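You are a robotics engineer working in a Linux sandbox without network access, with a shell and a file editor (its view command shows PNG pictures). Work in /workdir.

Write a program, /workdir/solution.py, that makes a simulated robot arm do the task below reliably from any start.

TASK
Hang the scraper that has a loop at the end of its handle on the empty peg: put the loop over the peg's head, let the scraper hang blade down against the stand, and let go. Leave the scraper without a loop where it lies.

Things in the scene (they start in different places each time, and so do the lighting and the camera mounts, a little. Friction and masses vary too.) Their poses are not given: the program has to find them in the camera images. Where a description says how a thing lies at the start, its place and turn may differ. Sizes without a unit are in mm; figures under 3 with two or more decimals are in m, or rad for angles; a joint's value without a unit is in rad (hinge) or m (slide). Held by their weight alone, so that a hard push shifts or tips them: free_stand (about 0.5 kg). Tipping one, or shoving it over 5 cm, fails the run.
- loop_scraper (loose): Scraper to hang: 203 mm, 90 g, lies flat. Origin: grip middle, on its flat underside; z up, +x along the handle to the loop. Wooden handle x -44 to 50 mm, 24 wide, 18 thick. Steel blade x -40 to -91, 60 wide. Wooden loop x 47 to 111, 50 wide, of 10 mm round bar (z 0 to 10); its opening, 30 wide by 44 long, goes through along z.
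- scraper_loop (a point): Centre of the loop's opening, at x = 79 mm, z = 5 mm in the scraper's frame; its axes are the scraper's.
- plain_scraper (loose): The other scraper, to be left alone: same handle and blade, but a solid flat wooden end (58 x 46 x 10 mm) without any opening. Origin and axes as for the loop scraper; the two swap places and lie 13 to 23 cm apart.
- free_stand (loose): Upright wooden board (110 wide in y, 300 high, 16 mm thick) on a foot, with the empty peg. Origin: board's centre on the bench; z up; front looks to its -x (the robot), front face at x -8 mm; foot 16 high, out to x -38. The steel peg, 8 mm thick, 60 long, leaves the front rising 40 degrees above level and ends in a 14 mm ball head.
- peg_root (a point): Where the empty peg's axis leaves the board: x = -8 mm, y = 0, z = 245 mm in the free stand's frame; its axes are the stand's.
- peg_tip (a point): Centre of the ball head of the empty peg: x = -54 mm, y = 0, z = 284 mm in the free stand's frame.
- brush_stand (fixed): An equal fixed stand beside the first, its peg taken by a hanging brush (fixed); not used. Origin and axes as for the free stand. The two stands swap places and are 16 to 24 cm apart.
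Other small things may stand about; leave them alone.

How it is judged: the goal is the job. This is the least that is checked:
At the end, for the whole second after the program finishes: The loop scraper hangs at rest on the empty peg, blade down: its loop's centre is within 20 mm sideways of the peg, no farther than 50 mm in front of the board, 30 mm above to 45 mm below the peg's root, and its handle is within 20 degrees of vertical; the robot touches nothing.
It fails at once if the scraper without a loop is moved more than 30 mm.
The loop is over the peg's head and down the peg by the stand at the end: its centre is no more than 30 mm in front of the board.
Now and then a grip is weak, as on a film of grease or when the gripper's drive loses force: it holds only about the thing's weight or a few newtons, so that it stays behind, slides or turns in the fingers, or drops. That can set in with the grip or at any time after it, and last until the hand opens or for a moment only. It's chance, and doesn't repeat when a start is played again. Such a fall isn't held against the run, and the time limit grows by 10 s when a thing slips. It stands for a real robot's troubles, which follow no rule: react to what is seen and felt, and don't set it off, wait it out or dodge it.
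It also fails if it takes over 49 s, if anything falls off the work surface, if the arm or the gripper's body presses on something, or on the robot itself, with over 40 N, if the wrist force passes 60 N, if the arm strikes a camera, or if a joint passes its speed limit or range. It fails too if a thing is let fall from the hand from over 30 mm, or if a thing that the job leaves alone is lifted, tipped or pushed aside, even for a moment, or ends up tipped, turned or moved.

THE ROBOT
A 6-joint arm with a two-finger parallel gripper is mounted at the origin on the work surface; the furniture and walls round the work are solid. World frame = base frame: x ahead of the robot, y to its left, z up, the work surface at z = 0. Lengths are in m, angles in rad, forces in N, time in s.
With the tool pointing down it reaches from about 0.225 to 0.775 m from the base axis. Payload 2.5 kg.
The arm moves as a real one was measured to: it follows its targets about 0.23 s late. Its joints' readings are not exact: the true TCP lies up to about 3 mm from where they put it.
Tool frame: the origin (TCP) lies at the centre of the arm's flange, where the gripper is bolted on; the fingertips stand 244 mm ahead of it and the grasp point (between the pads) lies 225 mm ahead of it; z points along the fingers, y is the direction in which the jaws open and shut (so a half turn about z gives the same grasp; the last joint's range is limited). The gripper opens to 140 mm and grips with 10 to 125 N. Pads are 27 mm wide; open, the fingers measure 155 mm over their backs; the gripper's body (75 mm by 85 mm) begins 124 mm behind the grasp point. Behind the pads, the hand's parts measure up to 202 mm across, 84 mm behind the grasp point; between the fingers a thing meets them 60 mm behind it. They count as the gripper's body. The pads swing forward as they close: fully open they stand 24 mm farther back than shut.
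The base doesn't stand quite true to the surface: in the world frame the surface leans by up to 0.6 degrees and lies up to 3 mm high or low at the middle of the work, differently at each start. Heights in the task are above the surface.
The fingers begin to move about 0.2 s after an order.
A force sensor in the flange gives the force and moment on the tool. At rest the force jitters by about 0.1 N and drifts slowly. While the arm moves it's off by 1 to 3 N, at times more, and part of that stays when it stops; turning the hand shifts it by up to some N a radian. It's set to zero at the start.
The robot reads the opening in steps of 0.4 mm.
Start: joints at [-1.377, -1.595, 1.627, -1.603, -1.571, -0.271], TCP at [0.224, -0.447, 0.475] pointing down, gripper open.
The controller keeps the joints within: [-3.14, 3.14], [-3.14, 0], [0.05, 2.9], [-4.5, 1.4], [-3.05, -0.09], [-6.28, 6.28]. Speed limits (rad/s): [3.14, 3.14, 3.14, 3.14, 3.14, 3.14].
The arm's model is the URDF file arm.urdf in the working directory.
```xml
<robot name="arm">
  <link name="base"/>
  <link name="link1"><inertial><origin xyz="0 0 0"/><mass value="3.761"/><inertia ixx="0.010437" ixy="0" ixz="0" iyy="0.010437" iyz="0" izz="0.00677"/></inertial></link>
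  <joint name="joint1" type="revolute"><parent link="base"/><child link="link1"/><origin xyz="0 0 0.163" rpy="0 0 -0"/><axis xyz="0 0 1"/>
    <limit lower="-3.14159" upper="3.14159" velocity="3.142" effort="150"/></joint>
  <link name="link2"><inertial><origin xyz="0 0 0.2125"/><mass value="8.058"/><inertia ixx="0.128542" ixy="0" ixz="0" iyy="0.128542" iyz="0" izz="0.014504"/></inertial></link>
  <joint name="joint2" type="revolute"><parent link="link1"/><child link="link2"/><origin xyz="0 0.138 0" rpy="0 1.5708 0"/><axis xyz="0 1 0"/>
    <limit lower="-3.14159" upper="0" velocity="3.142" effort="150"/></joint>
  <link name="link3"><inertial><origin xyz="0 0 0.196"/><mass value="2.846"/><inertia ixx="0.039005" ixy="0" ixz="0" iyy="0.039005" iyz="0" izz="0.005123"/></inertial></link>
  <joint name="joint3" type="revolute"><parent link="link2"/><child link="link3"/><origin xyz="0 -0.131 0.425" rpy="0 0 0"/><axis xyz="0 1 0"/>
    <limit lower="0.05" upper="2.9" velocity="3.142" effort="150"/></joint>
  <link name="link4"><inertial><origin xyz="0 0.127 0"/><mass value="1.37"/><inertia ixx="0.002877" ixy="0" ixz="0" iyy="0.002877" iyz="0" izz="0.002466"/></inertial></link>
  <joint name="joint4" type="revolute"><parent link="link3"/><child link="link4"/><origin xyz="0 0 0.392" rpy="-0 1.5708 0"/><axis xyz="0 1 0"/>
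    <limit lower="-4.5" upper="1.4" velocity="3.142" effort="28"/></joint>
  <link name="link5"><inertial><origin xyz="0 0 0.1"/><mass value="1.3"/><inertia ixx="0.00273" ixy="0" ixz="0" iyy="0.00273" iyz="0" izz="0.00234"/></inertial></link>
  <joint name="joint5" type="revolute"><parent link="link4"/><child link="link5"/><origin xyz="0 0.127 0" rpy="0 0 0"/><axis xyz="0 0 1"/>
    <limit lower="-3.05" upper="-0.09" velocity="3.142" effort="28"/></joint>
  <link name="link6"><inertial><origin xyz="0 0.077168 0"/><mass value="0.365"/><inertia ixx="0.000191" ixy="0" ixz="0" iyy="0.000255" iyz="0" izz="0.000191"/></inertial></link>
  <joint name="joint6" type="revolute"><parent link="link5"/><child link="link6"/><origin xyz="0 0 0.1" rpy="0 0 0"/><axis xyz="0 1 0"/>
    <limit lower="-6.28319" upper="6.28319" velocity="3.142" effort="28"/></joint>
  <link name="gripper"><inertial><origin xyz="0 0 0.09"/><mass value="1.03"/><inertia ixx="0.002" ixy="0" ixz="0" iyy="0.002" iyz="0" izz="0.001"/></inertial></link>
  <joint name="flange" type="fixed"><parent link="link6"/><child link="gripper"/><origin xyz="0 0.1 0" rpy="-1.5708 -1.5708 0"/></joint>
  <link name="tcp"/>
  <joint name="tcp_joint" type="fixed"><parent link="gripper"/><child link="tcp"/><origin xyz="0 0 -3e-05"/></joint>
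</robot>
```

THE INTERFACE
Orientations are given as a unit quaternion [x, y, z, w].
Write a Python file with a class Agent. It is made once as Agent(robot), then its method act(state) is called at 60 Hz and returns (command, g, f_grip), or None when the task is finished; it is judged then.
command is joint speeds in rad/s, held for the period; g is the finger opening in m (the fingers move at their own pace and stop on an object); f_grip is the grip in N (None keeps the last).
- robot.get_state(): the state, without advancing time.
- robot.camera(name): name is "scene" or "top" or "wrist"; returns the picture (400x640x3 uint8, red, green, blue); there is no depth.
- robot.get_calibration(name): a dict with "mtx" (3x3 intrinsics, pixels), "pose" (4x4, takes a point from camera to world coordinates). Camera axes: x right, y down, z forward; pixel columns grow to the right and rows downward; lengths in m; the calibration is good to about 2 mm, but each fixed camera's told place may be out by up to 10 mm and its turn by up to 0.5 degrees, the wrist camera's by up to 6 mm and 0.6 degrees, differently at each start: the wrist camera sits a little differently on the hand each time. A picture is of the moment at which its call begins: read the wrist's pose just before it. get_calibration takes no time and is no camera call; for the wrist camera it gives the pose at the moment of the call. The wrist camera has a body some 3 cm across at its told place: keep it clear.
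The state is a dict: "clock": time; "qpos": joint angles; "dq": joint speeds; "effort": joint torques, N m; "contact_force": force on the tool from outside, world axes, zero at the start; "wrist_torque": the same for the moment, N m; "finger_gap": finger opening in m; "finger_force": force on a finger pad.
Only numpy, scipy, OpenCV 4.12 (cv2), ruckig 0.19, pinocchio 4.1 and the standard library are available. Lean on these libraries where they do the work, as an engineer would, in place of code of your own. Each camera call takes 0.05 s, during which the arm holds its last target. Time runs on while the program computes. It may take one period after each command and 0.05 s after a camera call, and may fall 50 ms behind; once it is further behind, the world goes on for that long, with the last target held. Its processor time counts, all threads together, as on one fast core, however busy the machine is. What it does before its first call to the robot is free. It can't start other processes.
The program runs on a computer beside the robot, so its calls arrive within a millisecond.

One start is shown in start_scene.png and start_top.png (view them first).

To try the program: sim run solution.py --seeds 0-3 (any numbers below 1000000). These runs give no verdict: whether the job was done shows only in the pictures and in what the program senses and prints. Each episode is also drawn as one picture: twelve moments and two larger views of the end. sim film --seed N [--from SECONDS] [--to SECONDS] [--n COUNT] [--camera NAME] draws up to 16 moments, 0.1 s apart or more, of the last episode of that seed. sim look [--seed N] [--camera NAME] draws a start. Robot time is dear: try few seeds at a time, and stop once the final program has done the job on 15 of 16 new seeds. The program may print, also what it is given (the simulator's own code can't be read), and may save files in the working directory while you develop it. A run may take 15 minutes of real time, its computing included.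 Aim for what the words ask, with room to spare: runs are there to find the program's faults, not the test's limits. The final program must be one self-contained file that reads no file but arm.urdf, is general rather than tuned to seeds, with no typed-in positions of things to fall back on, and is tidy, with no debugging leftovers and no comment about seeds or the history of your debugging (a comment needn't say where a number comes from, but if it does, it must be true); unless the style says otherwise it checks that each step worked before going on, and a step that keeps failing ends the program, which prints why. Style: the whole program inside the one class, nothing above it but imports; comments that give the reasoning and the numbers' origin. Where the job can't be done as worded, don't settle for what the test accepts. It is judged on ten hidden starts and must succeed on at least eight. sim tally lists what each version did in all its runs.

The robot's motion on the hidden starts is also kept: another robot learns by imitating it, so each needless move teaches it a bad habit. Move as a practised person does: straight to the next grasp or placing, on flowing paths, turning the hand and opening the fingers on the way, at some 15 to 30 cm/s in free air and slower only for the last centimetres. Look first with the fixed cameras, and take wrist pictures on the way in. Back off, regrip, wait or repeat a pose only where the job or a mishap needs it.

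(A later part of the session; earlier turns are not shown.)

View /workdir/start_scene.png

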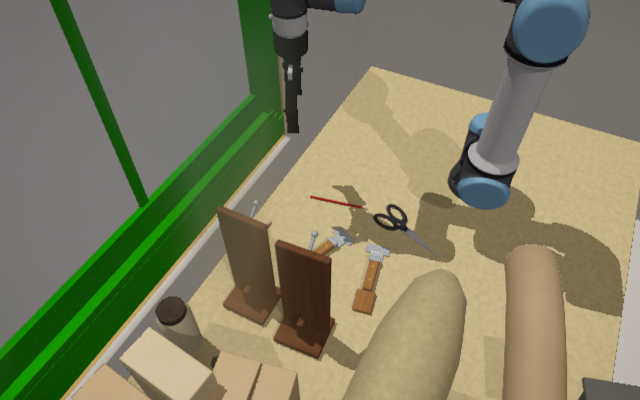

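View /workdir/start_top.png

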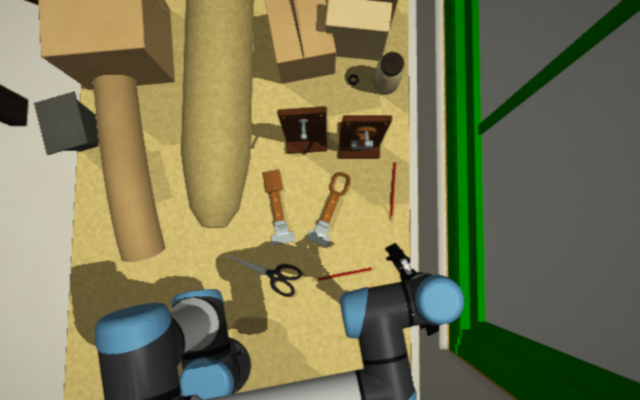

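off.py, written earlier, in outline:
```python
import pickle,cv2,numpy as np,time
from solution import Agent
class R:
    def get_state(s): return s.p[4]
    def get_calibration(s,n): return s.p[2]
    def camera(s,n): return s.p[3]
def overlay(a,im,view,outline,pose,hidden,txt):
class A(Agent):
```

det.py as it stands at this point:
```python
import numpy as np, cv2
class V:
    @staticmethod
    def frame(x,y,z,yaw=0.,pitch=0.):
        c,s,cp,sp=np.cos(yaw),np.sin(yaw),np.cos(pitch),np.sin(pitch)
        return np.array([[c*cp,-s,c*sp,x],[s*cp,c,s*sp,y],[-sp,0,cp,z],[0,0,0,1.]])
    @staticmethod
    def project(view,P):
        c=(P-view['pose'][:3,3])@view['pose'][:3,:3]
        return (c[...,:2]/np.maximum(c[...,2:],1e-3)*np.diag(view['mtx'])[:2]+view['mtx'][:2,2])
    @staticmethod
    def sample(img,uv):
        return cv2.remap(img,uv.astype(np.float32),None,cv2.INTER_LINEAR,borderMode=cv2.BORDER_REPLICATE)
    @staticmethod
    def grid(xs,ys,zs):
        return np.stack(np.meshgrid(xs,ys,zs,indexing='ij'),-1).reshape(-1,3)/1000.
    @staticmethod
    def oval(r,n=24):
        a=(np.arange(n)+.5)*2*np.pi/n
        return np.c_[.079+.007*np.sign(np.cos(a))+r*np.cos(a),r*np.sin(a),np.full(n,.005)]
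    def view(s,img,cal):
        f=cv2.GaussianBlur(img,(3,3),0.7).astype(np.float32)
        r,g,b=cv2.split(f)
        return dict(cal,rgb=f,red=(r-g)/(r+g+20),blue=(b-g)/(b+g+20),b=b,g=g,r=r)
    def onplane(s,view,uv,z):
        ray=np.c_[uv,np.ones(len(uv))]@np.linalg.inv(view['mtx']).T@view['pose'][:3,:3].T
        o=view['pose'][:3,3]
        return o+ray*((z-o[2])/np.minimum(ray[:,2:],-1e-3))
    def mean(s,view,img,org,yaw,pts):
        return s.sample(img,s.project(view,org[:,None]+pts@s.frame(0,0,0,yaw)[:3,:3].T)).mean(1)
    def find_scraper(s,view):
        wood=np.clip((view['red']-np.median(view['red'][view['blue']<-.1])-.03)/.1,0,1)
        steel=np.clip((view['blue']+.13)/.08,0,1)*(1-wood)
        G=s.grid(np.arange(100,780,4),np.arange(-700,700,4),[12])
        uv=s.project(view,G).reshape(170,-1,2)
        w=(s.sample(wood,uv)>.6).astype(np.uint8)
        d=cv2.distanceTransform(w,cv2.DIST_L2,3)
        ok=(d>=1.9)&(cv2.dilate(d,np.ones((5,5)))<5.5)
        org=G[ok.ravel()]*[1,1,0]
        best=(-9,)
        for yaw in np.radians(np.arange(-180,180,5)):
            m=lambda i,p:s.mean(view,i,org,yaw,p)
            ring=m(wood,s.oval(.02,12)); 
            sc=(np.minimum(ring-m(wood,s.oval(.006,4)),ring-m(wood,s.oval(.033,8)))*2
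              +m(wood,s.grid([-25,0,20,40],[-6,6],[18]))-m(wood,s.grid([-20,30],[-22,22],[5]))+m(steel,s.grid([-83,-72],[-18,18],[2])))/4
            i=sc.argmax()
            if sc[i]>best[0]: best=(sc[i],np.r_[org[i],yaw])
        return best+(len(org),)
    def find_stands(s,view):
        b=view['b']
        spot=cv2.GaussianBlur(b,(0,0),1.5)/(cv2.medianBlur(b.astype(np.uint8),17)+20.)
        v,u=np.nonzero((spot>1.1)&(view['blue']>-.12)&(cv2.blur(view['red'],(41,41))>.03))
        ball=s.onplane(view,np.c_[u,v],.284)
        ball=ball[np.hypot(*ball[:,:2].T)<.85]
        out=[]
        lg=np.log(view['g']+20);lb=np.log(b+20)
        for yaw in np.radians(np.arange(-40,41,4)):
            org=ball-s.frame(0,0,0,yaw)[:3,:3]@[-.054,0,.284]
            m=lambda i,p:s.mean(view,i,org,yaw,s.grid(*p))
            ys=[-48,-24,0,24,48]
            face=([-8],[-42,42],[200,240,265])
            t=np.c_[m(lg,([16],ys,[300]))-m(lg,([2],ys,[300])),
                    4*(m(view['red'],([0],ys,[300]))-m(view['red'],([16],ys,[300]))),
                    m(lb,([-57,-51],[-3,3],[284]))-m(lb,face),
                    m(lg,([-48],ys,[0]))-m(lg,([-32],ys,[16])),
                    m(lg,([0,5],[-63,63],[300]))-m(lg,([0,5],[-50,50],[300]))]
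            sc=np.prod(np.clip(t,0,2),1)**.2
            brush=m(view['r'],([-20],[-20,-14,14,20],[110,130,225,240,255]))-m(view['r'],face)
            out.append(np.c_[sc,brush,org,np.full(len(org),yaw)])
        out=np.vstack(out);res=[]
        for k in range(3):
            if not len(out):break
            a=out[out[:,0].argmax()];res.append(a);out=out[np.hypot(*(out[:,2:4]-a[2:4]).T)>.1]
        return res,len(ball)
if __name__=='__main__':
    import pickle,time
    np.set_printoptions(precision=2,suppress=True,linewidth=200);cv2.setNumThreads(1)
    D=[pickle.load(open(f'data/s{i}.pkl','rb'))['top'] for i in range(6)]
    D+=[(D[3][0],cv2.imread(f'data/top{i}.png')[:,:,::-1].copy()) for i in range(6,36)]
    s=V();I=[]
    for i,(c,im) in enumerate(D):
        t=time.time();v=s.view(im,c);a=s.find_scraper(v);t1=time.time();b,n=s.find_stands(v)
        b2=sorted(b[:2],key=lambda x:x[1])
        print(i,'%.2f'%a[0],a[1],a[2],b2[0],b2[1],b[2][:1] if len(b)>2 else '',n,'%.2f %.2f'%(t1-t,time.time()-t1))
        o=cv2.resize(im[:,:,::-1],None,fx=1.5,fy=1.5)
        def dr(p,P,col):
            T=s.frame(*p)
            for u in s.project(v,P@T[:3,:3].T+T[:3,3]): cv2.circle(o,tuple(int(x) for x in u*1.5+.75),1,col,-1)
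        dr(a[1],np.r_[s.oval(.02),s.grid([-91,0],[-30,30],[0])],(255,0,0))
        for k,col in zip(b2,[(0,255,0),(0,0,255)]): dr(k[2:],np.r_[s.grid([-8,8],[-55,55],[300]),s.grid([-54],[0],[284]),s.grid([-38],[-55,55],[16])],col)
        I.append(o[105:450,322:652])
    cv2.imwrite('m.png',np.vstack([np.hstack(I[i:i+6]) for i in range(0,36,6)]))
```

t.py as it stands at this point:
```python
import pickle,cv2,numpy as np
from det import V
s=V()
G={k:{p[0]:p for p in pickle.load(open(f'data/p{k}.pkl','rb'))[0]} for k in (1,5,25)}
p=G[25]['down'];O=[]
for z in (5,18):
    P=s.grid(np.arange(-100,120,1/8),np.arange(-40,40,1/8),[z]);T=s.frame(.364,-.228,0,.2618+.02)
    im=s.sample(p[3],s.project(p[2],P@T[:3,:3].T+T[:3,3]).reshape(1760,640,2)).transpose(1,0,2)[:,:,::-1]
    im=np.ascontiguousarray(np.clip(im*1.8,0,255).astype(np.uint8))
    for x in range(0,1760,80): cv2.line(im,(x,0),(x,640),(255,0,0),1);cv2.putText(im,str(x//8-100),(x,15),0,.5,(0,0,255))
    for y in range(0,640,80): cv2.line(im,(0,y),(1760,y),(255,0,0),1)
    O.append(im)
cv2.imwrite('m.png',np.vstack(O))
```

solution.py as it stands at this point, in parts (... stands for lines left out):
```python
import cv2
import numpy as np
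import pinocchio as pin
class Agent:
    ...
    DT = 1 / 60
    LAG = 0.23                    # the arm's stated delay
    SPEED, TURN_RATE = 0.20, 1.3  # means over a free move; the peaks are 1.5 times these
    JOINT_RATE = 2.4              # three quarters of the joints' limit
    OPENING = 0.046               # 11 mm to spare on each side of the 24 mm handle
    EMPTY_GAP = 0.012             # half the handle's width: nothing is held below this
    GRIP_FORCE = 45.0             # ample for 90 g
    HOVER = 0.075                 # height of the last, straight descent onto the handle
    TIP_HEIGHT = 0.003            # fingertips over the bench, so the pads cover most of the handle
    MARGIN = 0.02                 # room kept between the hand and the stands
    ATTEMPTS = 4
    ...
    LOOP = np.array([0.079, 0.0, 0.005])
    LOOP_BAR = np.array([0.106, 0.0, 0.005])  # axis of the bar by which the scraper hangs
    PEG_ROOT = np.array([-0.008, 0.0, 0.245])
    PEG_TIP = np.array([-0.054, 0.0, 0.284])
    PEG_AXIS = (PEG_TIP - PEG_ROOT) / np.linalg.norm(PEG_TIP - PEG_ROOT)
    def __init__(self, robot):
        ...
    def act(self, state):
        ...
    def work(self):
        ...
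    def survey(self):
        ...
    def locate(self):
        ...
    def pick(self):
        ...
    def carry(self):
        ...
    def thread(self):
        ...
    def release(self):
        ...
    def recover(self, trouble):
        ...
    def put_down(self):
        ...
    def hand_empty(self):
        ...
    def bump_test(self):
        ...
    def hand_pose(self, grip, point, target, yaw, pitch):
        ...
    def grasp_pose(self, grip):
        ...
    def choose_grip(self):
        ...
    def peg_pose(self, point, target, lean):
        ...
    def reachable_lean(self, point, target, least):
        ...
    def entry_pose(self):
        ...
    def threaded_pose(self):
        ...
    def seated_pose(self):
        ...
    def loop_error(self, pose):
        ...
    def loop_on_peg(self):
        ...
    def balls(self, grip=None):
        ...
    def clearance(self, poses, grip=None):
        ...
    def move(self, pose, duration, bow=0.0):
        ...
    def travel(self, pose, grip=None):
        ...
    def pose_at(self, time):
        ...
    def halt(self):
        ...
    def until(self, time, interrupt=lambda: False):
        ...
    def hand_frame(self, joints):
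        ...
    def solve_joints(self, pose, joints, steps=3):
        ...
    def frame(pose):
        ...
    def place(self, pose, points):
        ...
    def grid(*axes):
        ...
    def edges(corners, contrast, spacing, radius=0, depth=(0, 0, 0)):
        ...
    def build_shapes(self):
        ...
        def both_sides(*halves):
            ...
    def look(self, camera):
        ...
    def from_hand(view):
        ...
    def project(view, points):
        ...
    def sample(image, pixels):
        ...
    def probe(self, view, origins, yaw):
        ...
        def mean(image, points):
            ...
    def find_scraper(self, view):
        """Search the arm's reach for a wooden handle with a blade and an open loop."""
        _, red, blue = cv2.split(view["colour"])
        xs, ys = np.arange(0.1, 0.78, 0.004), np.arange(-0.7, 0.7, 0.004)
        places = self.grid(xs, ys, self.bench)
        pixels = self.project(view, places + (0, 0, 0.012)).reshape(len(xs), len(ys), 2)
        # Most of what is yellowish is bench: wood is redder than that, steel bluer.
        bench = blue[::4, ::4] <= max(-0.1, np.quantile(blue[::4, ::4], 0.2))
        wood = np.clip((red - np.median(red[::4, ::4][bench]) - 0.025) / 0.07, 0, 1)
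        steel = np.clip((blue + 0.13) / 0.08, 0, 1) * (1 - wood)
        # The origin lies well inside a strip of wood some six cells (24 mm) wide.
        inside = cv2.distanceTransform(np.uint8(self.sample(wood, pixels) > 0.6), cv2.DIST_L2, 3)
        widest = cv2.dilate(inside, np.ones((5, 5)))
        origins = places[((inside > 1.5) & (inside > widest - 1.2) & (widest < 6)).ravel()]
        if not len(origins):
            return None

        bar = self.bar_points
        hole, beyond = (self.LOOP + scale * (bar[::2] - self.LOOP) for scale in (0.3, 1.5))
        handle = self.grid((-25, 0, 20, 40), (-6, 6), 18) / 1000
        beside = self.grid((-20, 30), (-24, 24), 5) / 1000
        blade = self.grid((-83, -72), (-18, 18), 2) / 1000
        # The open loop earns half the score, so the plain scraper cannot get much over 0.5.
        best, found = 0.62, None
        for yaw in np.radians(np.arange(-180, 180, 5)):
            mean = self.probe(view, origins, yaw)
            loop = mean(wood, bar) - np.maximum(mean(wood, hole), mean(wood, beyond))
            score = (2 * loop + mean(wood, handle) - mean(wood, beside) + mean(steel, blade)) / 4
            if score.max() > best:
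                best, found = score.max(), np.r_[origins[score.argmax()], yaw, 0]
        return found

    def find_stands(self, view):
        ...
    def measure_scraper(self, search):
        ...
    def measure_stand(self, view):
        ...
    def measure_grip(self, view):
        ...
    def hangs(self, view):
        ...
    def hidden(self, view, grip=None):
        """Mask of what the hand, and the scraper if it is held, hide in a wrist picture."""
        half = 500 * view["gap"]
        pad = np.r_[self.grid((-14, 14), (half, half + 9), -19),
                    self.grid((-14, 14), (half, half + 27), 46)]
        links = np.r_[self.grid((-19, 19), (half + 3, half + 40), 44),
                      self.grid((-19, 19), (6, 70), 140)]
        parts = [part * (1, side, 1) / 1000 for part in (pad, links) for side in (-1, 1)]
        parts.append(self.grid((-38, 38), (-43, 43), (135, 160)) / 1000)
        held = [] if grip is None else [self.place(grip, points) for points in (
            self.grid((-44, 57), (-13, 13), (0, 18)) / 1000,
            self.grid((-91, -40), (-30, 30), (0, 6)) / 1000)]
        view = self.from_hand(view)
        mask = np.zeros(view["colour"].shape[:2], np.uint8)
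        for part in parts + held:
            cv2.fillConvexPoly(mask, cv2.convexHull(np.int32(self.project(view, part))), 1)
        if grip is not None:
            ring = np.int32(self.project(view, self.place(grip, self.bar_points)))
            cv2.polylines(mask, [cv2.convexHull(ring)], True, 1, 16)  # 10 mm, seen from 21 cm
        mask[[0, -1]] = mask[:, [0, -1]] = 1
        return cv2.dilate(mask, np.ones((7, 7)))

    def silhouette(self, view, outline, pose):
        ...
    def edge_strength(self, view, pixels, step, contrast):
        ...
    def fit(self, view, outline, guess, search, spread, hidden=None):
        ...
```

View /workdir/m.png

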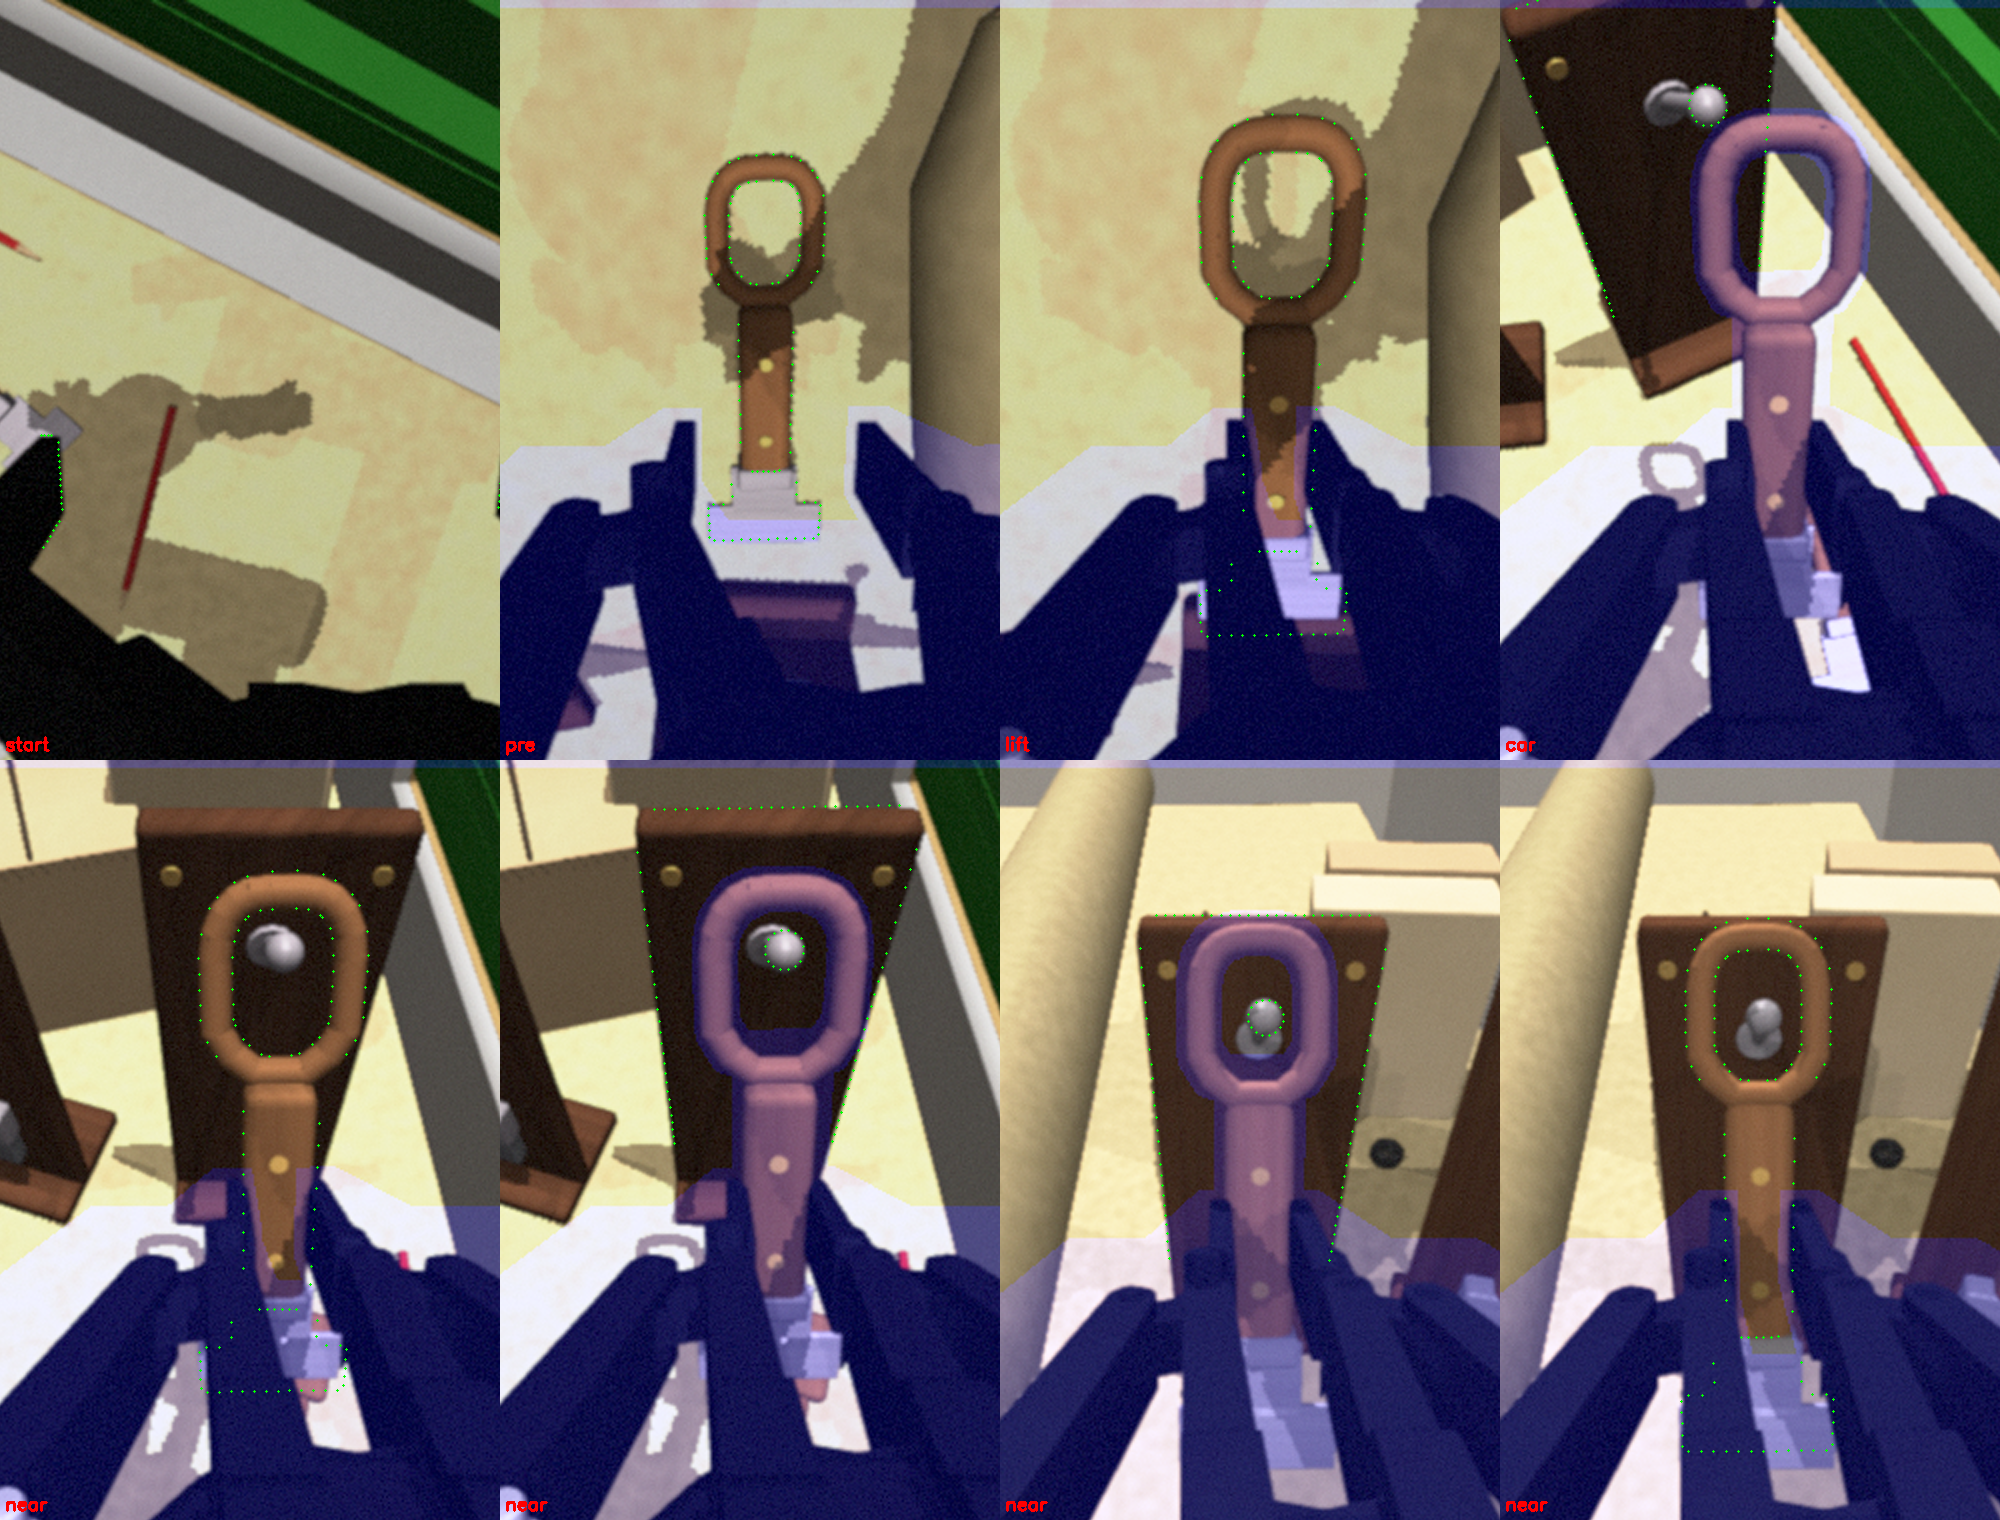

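```bash
cd /workdir; python3 - <<'E'
s=open('solution.py').read()
s=s.replace("(-43, 43), (135, 160))","(-43, 43), (160, 170))")
s=s.replace("""self.grid((-19, 19), (half + 3, half + 40), 44),
                      self.grid((-19, 19), (6, 70), 140)]""","""self.grid((-18, 18), (half + 3, half + 40), 50),
                      self.grid((-18, 18), (10, 70), 140)]""")
s=s.replace("np.ones((7, 7))","np.ones((5, 5))")
open('solution.py','w').write(s)
E
OMP_NUM_THREADS=1 python3 off.py
```

View /workdir/m.png

```text
1
   start 44 [-0.002   0.0039  0.0035  0.0059  0.    ] q 1.00  4 ms
[[ 0.5474 -0.3378  0.      0.1396  0.    ]
 [ 0.5985 -0.1713  0.     -0.1396  0.    ]] [ 0.432  -0.248   0.      0.8727  0.    ]
   way 112 [ 0.4383 -0.2601 -0.0042  0.8688  0.    ] q 1.00  15 ms
   pre 112 [ 0.4394 -0.2609 -0.0029  0.8699  0.    ] q 0.93  11 ms
5
   start 44 [ 0.0057 -0.0019  0.0011  0.005   0.    ] q 0.91  2 ms
[[ 0.6035 -0.3501  0.     -0.0698  0.    ]
 [ 0.6308 -0.1785  0.     -0.4189  0.    ]] [ 0.484  -0.124   0.      2.7925  0.    ]
   way 112 [ 0.4894 -0.1174 -0.0064  2.8195  0.    ] q 0.84  10 ms
   pre 112 [ 0.4904 -0.1206 -0.003   2.8218  0.    ] q 0.96  12 ms
   down 112 [ 0.4902 -0.1204 -0.0028  2.8215  0.    ] q 0.90  10 ms
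   shut 112 [ 0.002  -0.0003 -0.0308  0.0085 -0.304 ] q 0.88  3 ms
   lift 112 [ 0.0016 -0.0005 -0.0309  0.01   -0.2913] q 0.85  2 ms
   car 112 [ 0.0023 -0.0005 -0.0306  0.0133 -0.3042] q 0.79  3 ms
   car 92 [ 0.6154 -0.3517 -0.0096 -0.0315  0.    ] q 0.85  5 ms
   far 112 [ 0.0024 -0.0006 -0.0306  0.011  -0.3017] q 0.79  2 ms
   far 92 [ 0.6162 -0.3509 -0.0092 -0.0494  0.    ] q 0.91  5 ms
   near 112 [ 0.0025 -0.0005 -0.0297  0.009  -0.3039] q 0.82  3 ms
   near 92 [ 0.6162 -0.3505 -0.0091 -0.0487  0.    ] q 0.98  6 ms
25
   start 44 [-0.0021  0.0038  0.0036  0.0059  0.    ] q 0.86  3 ms
[[ 0.6002 -0.2076  0.      0.      0.    ]
 [ 0.5495 -0.3557  0.     -0.2094  0.    ]] [ 0.356  -0.24    0.      0.3491  0.    ]
   way 112 [ 0.3673 -0.2322 -0.0033  0.3062  0.    ] q 1.00  12 ms
   pre 112 [ 0.3673 -0.2328 -0.0021  0.3053  0.    ] q 0.97  11 ms
   down 112 [ 0.3672 -0.2332 -0.0019  0.3056  0.    ] q 0.91  12 ms
   shut 112 [ 0.0022 -0.0001 -0.03   -0.0056  0.0005] q 0.89  2 ms
   lift 112 [ 0.0024 -0.0003 -0.0313 -0.006   0.01  ] q 0.85  3 ms
   car 112 [ 0.0031 -0.     -0.0302 -0.0078  0.0115] q 0.89  3 ms
   car 92 [ 0.6199 -0.2053 -0.0066 -0.0257  0.    ] q 0.91  5 ms
   far 112 [ 0.0026 -0.     -0.0311 -0.0081  0.0148] q 0.85  3 ms
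   far 92 [ 0.6185 -0.205  -0.0054 -0.0228  0.    ] q 0.94  5 ms
   near 112 [-0.0035 -0.0002 -0.0347  0.0047  0.0268] q 0.84  3 ms
   near 92 [ 0.6187 -0.2055 -0.0054 -0.0139  0.    ] q 0.92  5 ms
```

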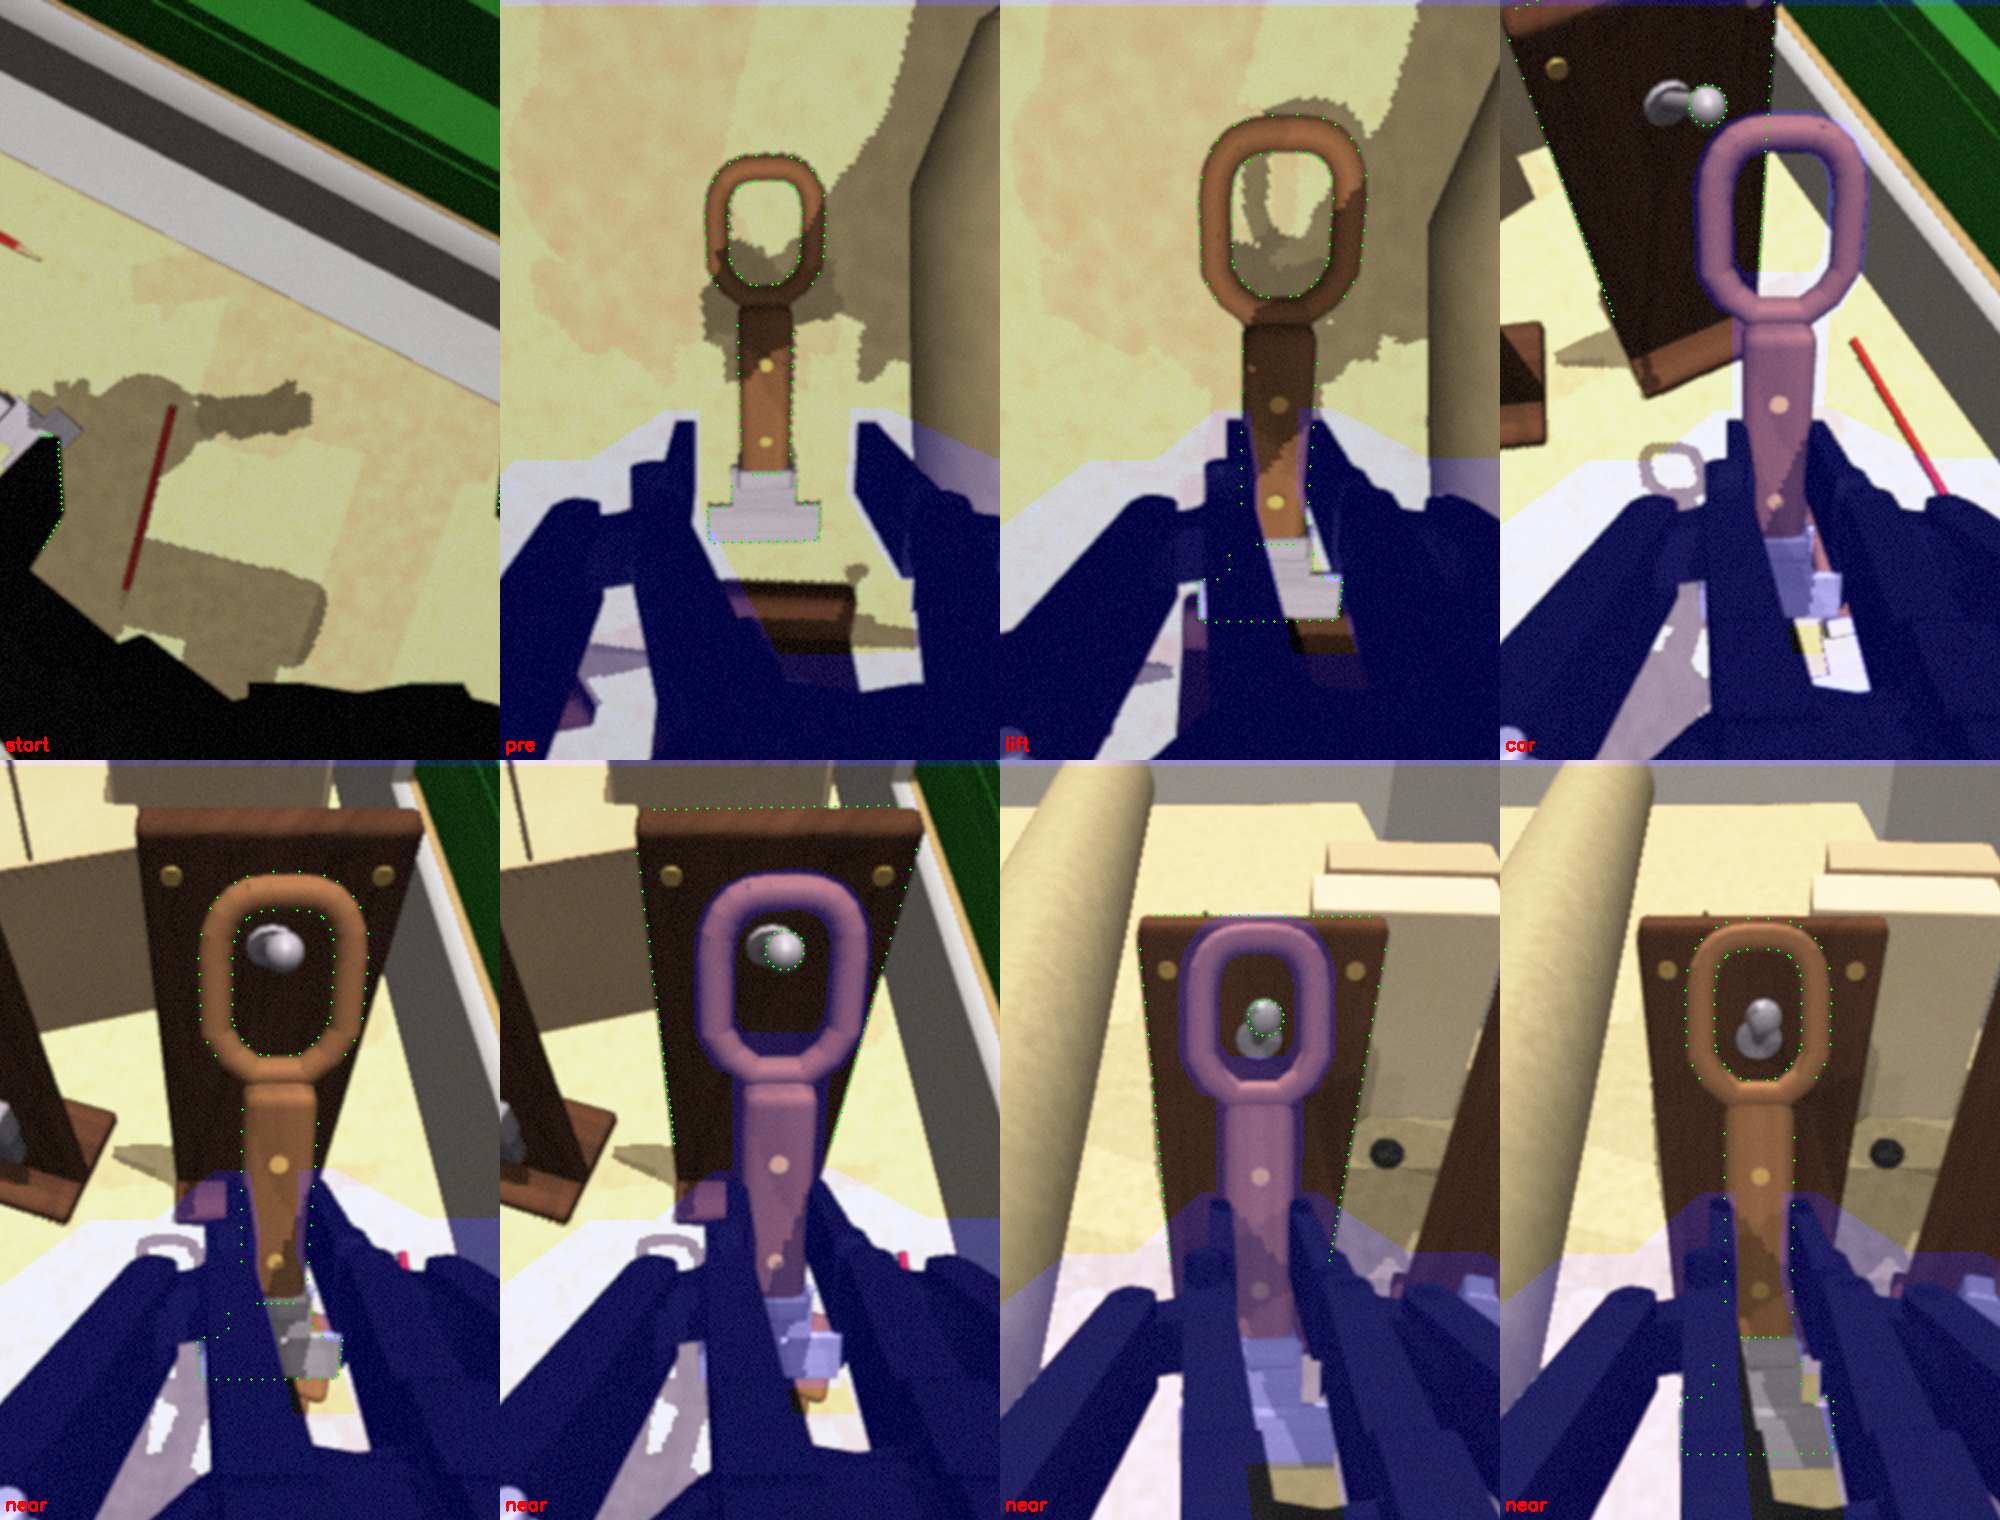

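```bash
cd /workdir; cat > dry.py <<'E'
import pickle,cv2,numpy as np,time,io,contextlib
from solution import Agent
from off import R
np.set_printoptions(precision=2,suppress=True,linewidth=220)
D=[pickle.load(open(f'data/s{i}.pkl','rb')) for i in range(6)];q0=D[0]['st']['qpos']
D=[d['top'] for d in D];D+=[(D[3][0],cv2.imread(f'data/top{i}.png')[:,:,::-1].copy()) for i in range(6,36)]
class A(Agent):
    def survey(s): s.stands=s.find_stands(s.look('top'))
    def look(s,c): return super().look(c) if c=='top' else None
    def measure_scraper(s,*a,**k): return True
    measure_stand=measure_grip=hangs=measure_scraper
for i,(c,im) in enumerate(D):
    r=R();r.p=(0,0,c,im,0);a=A(r);q=q0.copy();hist=[q.copy()]*6;gap=.14;t=0;Q=[];V=[];cl=[];ring=[];W=[];cp=[];sp=[];last=None;roll=[]
    while True:
        t0=time.time()
        with contextlib.redirect_stdout(io.StringIO()): o=a.act(dict(clock=t,qpos=q,finger_gap=gap,finger_force=40*(gap<.023),contact_force=np.zeros(3)))
        cp.append(time.time()-t0)
        if o is None:break
        hist.append(a.joints);q=q+(hist[-6]-q)/8;t+=1/60;gap+=np.clip(max(o[1],.022)-gap,-.002,.002);Q.append(q);V.append(abs(o[0]).max())
        H=a.hand_frame(q);W.append([a.arm_data.oMi[4].translation[2],a.arm_data.oMi[4].translation[1]]);yaw=np.arctan2(-H[0,1],H[1,1]);h=np.r_[H[:3,3],yaw,np.arctan2(-H[2,0],H[2,2])]
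        if last is not None: sp.append(np.linalg.norm(h[:3]-last)*60)
        last=h[:3]
        cl.append(a.clearance(h))
        if gap<.023:
            B=a.bar_points[np.argsort(np.arctan2(a.bar_points[:,1],a.bar_points[:,0]-.079))];B=np.r_[[[.052,-.007,.005]],B,[[.052,.007,.005]]];B=np.vstack([B+(np.roll(B,1,0)-B)*u for u in (0,.25,.5,.75)])
            Pw=a.place(h,a.place(a.grip,B));S=a.frame(a.stands[0]);P=(Pw-S[:3,3])@S[:3,:3]
            d=np.clip((P-a.PEG_ROOT)@a.PEG_AXIS,0,.06)
            ring.append([np.linalg.norm(P-a.PEG_TIP,axis=1).min()-.012,np.linalg.norm(P-a.PEG_ROOT-d[:,None]*a.PEG_AXIS,axis=1).min()-.009])
            Pw=a.place(h,a.place(a.grip,a.scraper_balls[:,:3]));roll.append(np.hypot(Pw[:,1]-.015,Pw[:,2]-.075).min()-.085)
    Q=np.array(Q);room=np.minimum(Q-a.arm.lowerPositionLimit,a.arm.upperPositionLimit-Q).min(0)
    print(i,a.stands[0,[0,1,3]],'yaw %4.0f tilt %3.0f lean %2.0f T %.1f v %.1f sp %.2f clear %.0f roll %.0f'%(np.degrees(a.scraper[3]),-np.degrees(a.grip[4]),np.degrees(a.goal[4]+a.grip[4])+90,t,max(V),max(sp),1e3*min(cl),1e3*min(roll)),1e3*np.min(ring,0),room[2:5],np.min(W,0),np.sort(cp)[-2:])
E
OMP_NUM_THREADS=1 python3 dry.py
cat > res.py <<'E'
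from off import *
acc=[]
for k in (1,5,25):
    G={p[0]:p for p in pickle.load(open(f'data/p{k}.pkl','rb'))[0]};r=R();a=Agent(r)
    r.p=G['start'];seen,q=a.fit(a.from_hand(a.look('wrist')),a.finger_outline,np.zeros(5),(.008,.008,.005,0,0),(.006,.006,.005,.01,0));a.mount_fix=np.linalg.inv(a.frame(seen))
    r.p=G['top'];a.scraper=a.find_scraper(a.look('top'))
    for t in ('way','pre')+(('down',) if k!=1 else ()):
        r.p=G[t];a.measure_scraper((.03,.03,0,.1,0));v=a.look('wrist');o=a.scraper_outline
        P,n=a.silhouette(v,o,a.scraper);px=a.project(v,a.place(a.scraper,P));off=np.arange(-4,4.1,.25)
        e=off[a.edge_strength(v,px+off[:,None,None]*n,1.2*n,o[:,9:12]).argmax(0)]*np.linalg.norm(a.scraper[:3]-v['pose'][:3,3])/.33
        e[a.sample(a.hidden(v),px[None])[0]>0]=np.nan;acc+=list(e.reshape(2,-1))
print(np.c_[o[:len(o)//2,:3]*1e3,np.nanmedian(acc,0)].round(1))
E
python3 res.py
```

```text
0 [ 0.66 -0.22 -0.14] yaw -170 tilt  15 lean  2 T 9.0 v 1.9 sp 0.27 clear 15 roll 44 [7.66 3.32] [0.29 0.47 0.62] [ 0.18 -0.37] [0.   0.26]
1 [ 0.55 -0.34  0.14] yaw   50 tilt  10 lean  2 T 7.4 v 2.1 sp 0.32 clear 14 roll 87 [7.59 2.76] [0.56 1.89 0.12] [ 0.24 -0.37] [0.   0.22]
2 [ 0.61 -0.17 -0.14] yaw    0 tilt  15 lean  2 T 7.1 v 1.7 sp 0.31 clear 15 roll 70 [7.5  3.23] [0.08 0.36 0.53] [ 0.18 -0.37] [0.   0.19]
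3 [ 0.63 -0.34  0.  ] yaw -170 tilt  15 lean  2 T 8.8 v 2.0 sp 0.26 clear 15 roll 143 [7.62 3.13] [0.53 0.94 0.28] [ 0.19 -0.37] [0.   0.18]
4 [ 0.59 -0.16 -0.21] yaw -175 tilt  15 lean  2 T 8.6 v 1.8 sp 0.21 clear 15 roll 57 [7.54 3.25] [0.01 0.27 0.62] [ 0.17 -0.39] [0.   0.12]
5 [ 0.6  -0.35 -0.07] yaw -200 tilt  15 lean  2 T 9.6 v 2.2 sp 0.27 clear 15 roll 1 [7.59 3.46] [0.44 0.86 0.29] [ 0.19 -0.37] [0.   0.22]
6 [ 0.6  -0.22 -0.07] yaw -110 tilt  15 lean  2 T 8.0 v 1.7 sp 0.26 clear 15 roll 122 [7.47 3.21] [0.17 0.55 0.35] [ 0.18 -0.38] [0.   0.12]
7 [ 0.63 -0.34 -0.07] yaw -210 tilt  15 lean  2 T 9.6 v 2.1 sp 0.26 clear 15 roll 65 [7.62 3.48] [0.47 0.78 0.35] [ 0.18 -0.37] [0.   0.14]
8 [ 0.62 -0.16  0.07] yaw -145 tilt  15 lean  2 T 8.6 v 1.9 sp 0.26 clear 15 roll 61 [7.46 3.2 ] [0.19 0.63 0.31] [ 0.18 -0.37] [0.  0.2]
9 [ 0.59 -0.35  0.07] yaw -190 tilt  15 lean  2 T 9.3 v 2.1 sp 0.27 clear 15 roll 101 [7.6  3.09] [0.54 1.29 0.21] [ 0.21 -0.37] [0.   0.22]
10 [ 0.56 -0.17 -0.07] yaw -200 tilt  15 lean  2 T 9.4 v 2.4 sp 0.22 clear 15 roll 74 [7.25 3.37] [-0.01  0.5   0.25] [ 0.18 -0.38] [0.   0.22]
11 [ 0.62 -0.22 -0.21] yaw  -90 tilt  15 lean  2 T 7.2 v 1.5 sp 0.26 clear 15 roll 112 [7.6 3.2] [0.17 0.39 0.62] [ 0.17 -0.37] [0.   0.22]
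12 [ 0.59 -0.37 -0.14] yaw -115 tilt -20 lean 30 T 8.7 v 2.4 sp 0.32 clear 17 roll 22 [7.71 2.59] [0.19 0.57 0.12] [ 0.15 -0.37] [0.   0.15]
13 [ 0.62 -0.38 -0.07] yaw -170 tilt  15 lean  2 T 9.1 v 2.1 sp 0.27 clear 15 roll 97 [7.64 3.29] [0.55 0.89 0.31] [ 0.19 -0.37] [0.   0.13]
14 [ 0.61 -0.33  0.07] yaw    5 tilt  15 lean  2 T 7.1 v 1.6 sp 0.29 clear 15 roll 157 [7.6  3.04] [0.51 1.13 0.23] [ 0.2  -0.37] [0.   0.25]
15 [ 0.65 -0.23 -0.14] yaw -105 tilt  15 lean  2 T 7.6 v 1.4 sp 0.27 clear -22 roll 126 [7.64 3.16] [0.31 0.49 0.59] [ 0.18 -0.37] [0.   0.13]
16 [ 0.61 -0.37 -0.07] yaw   10 tilt   5 lean  5 T 7.2 v 1.5 sp 0.31 clear 19 roll 125 [7.45 3.17] [0.49 0.57 0.18] [ 0.14 -0.37] [0.   0.12]
17 [ 0.57 -0.22 -0.07] yaw  -30 tilt   0 lean 10 T 7.6 v 2.4 sp 0.29 clear 27 roll 16 [6.54 3.  ] [0.   0.21 0.11] [ 0.14 -0.37] [0.   0.28]
18 [ 0.59 -0.38 -0.14] yaw -195 tilt  15 lean  2 T 9.1 v 2.0 sp 0.26 clear 15 roll 132 [7.6  3.31] [0.45 0.81 0.32] [ 0.19 -0.37] [0.  0.2]
19 [ 0.6  -0.31 -0.14] yaw -135 tilt  15 lean  2 T 8.2 v 1.8 sp 0.26 clear 15 roll 124 [7.56 3.18] [0.3  0.64 0.37] [ 0.18 -0.37] [0.  0.2]
20 [ 0.59 -0.33  0.  ] yaw -115 tilt  15 lean  2 T 8.3 v 2.0 sp 0.27 clear 15 roll 69 [7.57 3.07] [0.44 1.03 0.23] [ 0.2  -0.37] [0.   0.19]
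21 [ 0.63 -0.18 -0.21] yaw -165 tilt  15 lean  2 T 8.8 v 1.8 sp 0.27 clear 15 roll 35 [7.68 3.19] [0.18 0.35 0.77] [ 0.17 -0.37] [0.   0.18]
22 [ 0.58 -0.38  0.07] yaw   30 tilt  15 lean  2 T 7.0 v 1.5 sp 0.29 clear 15 roll 130 [7.64 2.9 ] [0.61 1.43 0.21] [ 0.22 -0.37] [0.   0.27]
23 [ 0.61 -0.16 -0.21] yaw -165 tilt  15 lean  2 T 8.4 v 1.8 sp 0.26 clear 15 roll 57 [7.61 3.22] [0.07 0.29 0.71] [ 0.17 -0.37] [0.   0.24]
24 [ 0.61 -0.37  0.  ] yaw  -15 tilt   5 lean  5 T 8.1 v 1.4 sp 0.28 clear 19 roll 15 [7.46 3.18] [0.52 0.71 0.13] [ 0.14 -0.37] [0.   0.18]
25 [ 0.61 -0.2  -0.07] yaw   15 tilt  15 lean  2 T 7.2 v 1.6 sp 0.28 clear 15 roll 99 [7.47 3.21] [0.16 0.52 0.38] [ 0.18 -0.37] [0.  0.2]
26 [ 0.64 -0.18  0.  ] yaw -100 tilt   0 lean 10 T 7.9 v 1.9 sp 0.26 clear 27 roll 88 [7.25 2.89] [0.21 0.21 0.28] [ 0.13 -0.37] [0.   0.15]
27 [ 0.63 -0.34 -0.07] yaw    5 tilt  10 lean  2 T 7.3 v 1.4 sp 0.31 clear 14 roll 102 [7.56 3.3 ] [0.48 0.55 0.28] [ 0.15 -0.37] [0.   0.16]
28 [ 0.64 -0.17 -0.14] yaw  -30 tilt  10 lean  2 T 7.8 v 1.6 sp 0.28 clear 14 roll -32 [7.57 3.3 ] [0.19 0.1  0.62] [ 0.14 -0.37] [0.   0.14]
29 [ 0.59 -0.18 -0.07] yaw -170 tilt  15 lean  2 T 8.6 v 1.9 sp 0.26 clear 15 roll 85 [7.4  3.24] [0.07 0.47 0.35] [ 0.18 -0.37] [0.   0.26]
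30 [ 0.64 -0.25  0.  ] yaw -190 tilt  15 lean  2 T 9.1 v 2.0 sp 0.25 clear 15 roll 126 [7.57 3.33] [0.36 0.7  0.35] [ 0.18 -0.37] [0.   0.19]
31 [ 0.63 -0.32 -0.07] yaw  -45 tilt  15 lean  2 T 7.0 v 1.4 sp 0.28 clear 15 roll 140 [7.6  3.16] [0.44 0.76 0.35] [ 0.18 -0.37] [0.   0.11]
32 [ 0.58 -0.35 -0.07] yaw    0 tilt  -5 lean 15 T 7.1 v 2.4 sp 0.30 clear 33 roll 127 [6.9 2.7] [0.32 0.65 0.1 ] [ 0.15 -0.37] [0.   0.14]
33 [ 0.57 -0.35 -0.07] yaw  -50 tilt  -5 lean 15 T 7.8 v 2.4 sp 0.29 clear 31 roll -4 [6.85 2.7 ] [0.31 0.69 0.09] [ 0.15 -0.37] [0.   0.17]
34 [ 0.6  -0.15  0.07] yaw   10 tilt   5 lean  5 T 7.7 v 2.4 sp 0.31 clear 19 roll 16 [6.96 3.31] [0.06 0.24 0.13] [ 0.14 -0.37] [0.   0.17]
35 [ 0.55 -0.34  0.14] yaw  125 tilt  15 lean  2 T 9.0 v 1.6 sp 0.24 clear 15 roll -9 [7.64 2.86] [0.57 1.87 0.21] [ 0.26 -0.37] [0.   0.19]
[[106.    3.5   5.   -0.6]
 [105.2   8.8   5.   -0.2]
 [103.8  12.2   5.    0. ]
 [101.5  15.1   5.   -0.2]
 [ 98.5  17.4   5.   -0.3]
 [ 93.5  19.2   5.   -0.7]
 [ 87.7  20.    5.   -0.6]
 [ 83.1  20.    5.   -0.5]
 [ 78.5  20.    5.   -0.5]
 [ 73.9  20.    5.   -0.5]
 [ 69.3  20.    5.   -0.7]
 [ 64.8  18.8   5.   -0.1]
 [ 60.2  16.2   5.   -0.2]
 [ 52.    3.5   5.   -0.5]
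 [ 53.5   9.    5.   -0.8]
 [ 56.5  13.    5.   -0.9]
 [ 60.2  16.2   5.   -1. ]
 [ 64.8  18.8   5.   -1.1]
 [ 69.3  20.    5.   -0.7]
 [ 73.9  20.    5.   -1. ]
 [ 78.5  20.    5.   -0.7]
 [ 83.1  20.    5.   -0.6]
 [ 87.7  20.    5.   -0.7]
 [ 93.5  19.2   5.   -0.7]
 [ 98.5  17.4   5.   -0.6]
 [101.5  15.1   5.   -0.9]
 [103.8  12.2   5.   -1.1]
 [105.2   8.8   5.   -0.9]
 [106.    3.5   5.   -0.8]
 [ 38.    8.    9.   -0.9]
 [ 30.    8.    9.   -0.7]
 [ 22.    8.    9.   -0.6]
 [ 14.    8.    9.   -0.7]
 [  6.    8.    9.   -0.7]
 [ -2.    8.    9.   -0.7]
 [-10.    8.    9.   -0.7]
 [-18.    8.    9.   -0.8]
 [-26.    8.    9.   -0.6]
 [-33.5   6.7  19.   -1.7]
 [-33.5   4.   19.   -1.4]
 [-33.5   1.3  19.   -1.6]
 [-52.   17.    4.    0. ]
 [-60.   17.    4.    0. ]
 [-66.   21.8   3.    0.8]
 [-66.   27.2   3.    1. ]
 [-68.5  30.    3.    0.2]
 [-73.5  30.    3.    0.2]
 [-78.5  30.    3.    0.2]
 [-83.5  30.    3.    0.2]
 [-88.5  30.    3.    0. ]
 [-91.   27.5   3.    0.5]
 [-91.   22.5   3.    0.4]
 [-91.   17.5   3.    0.5]
 [-91.   12.5   3.    0.4]
 [-91.    7.5   3.    0.5]
 [-91.    2.5   3.    0.4]]
```

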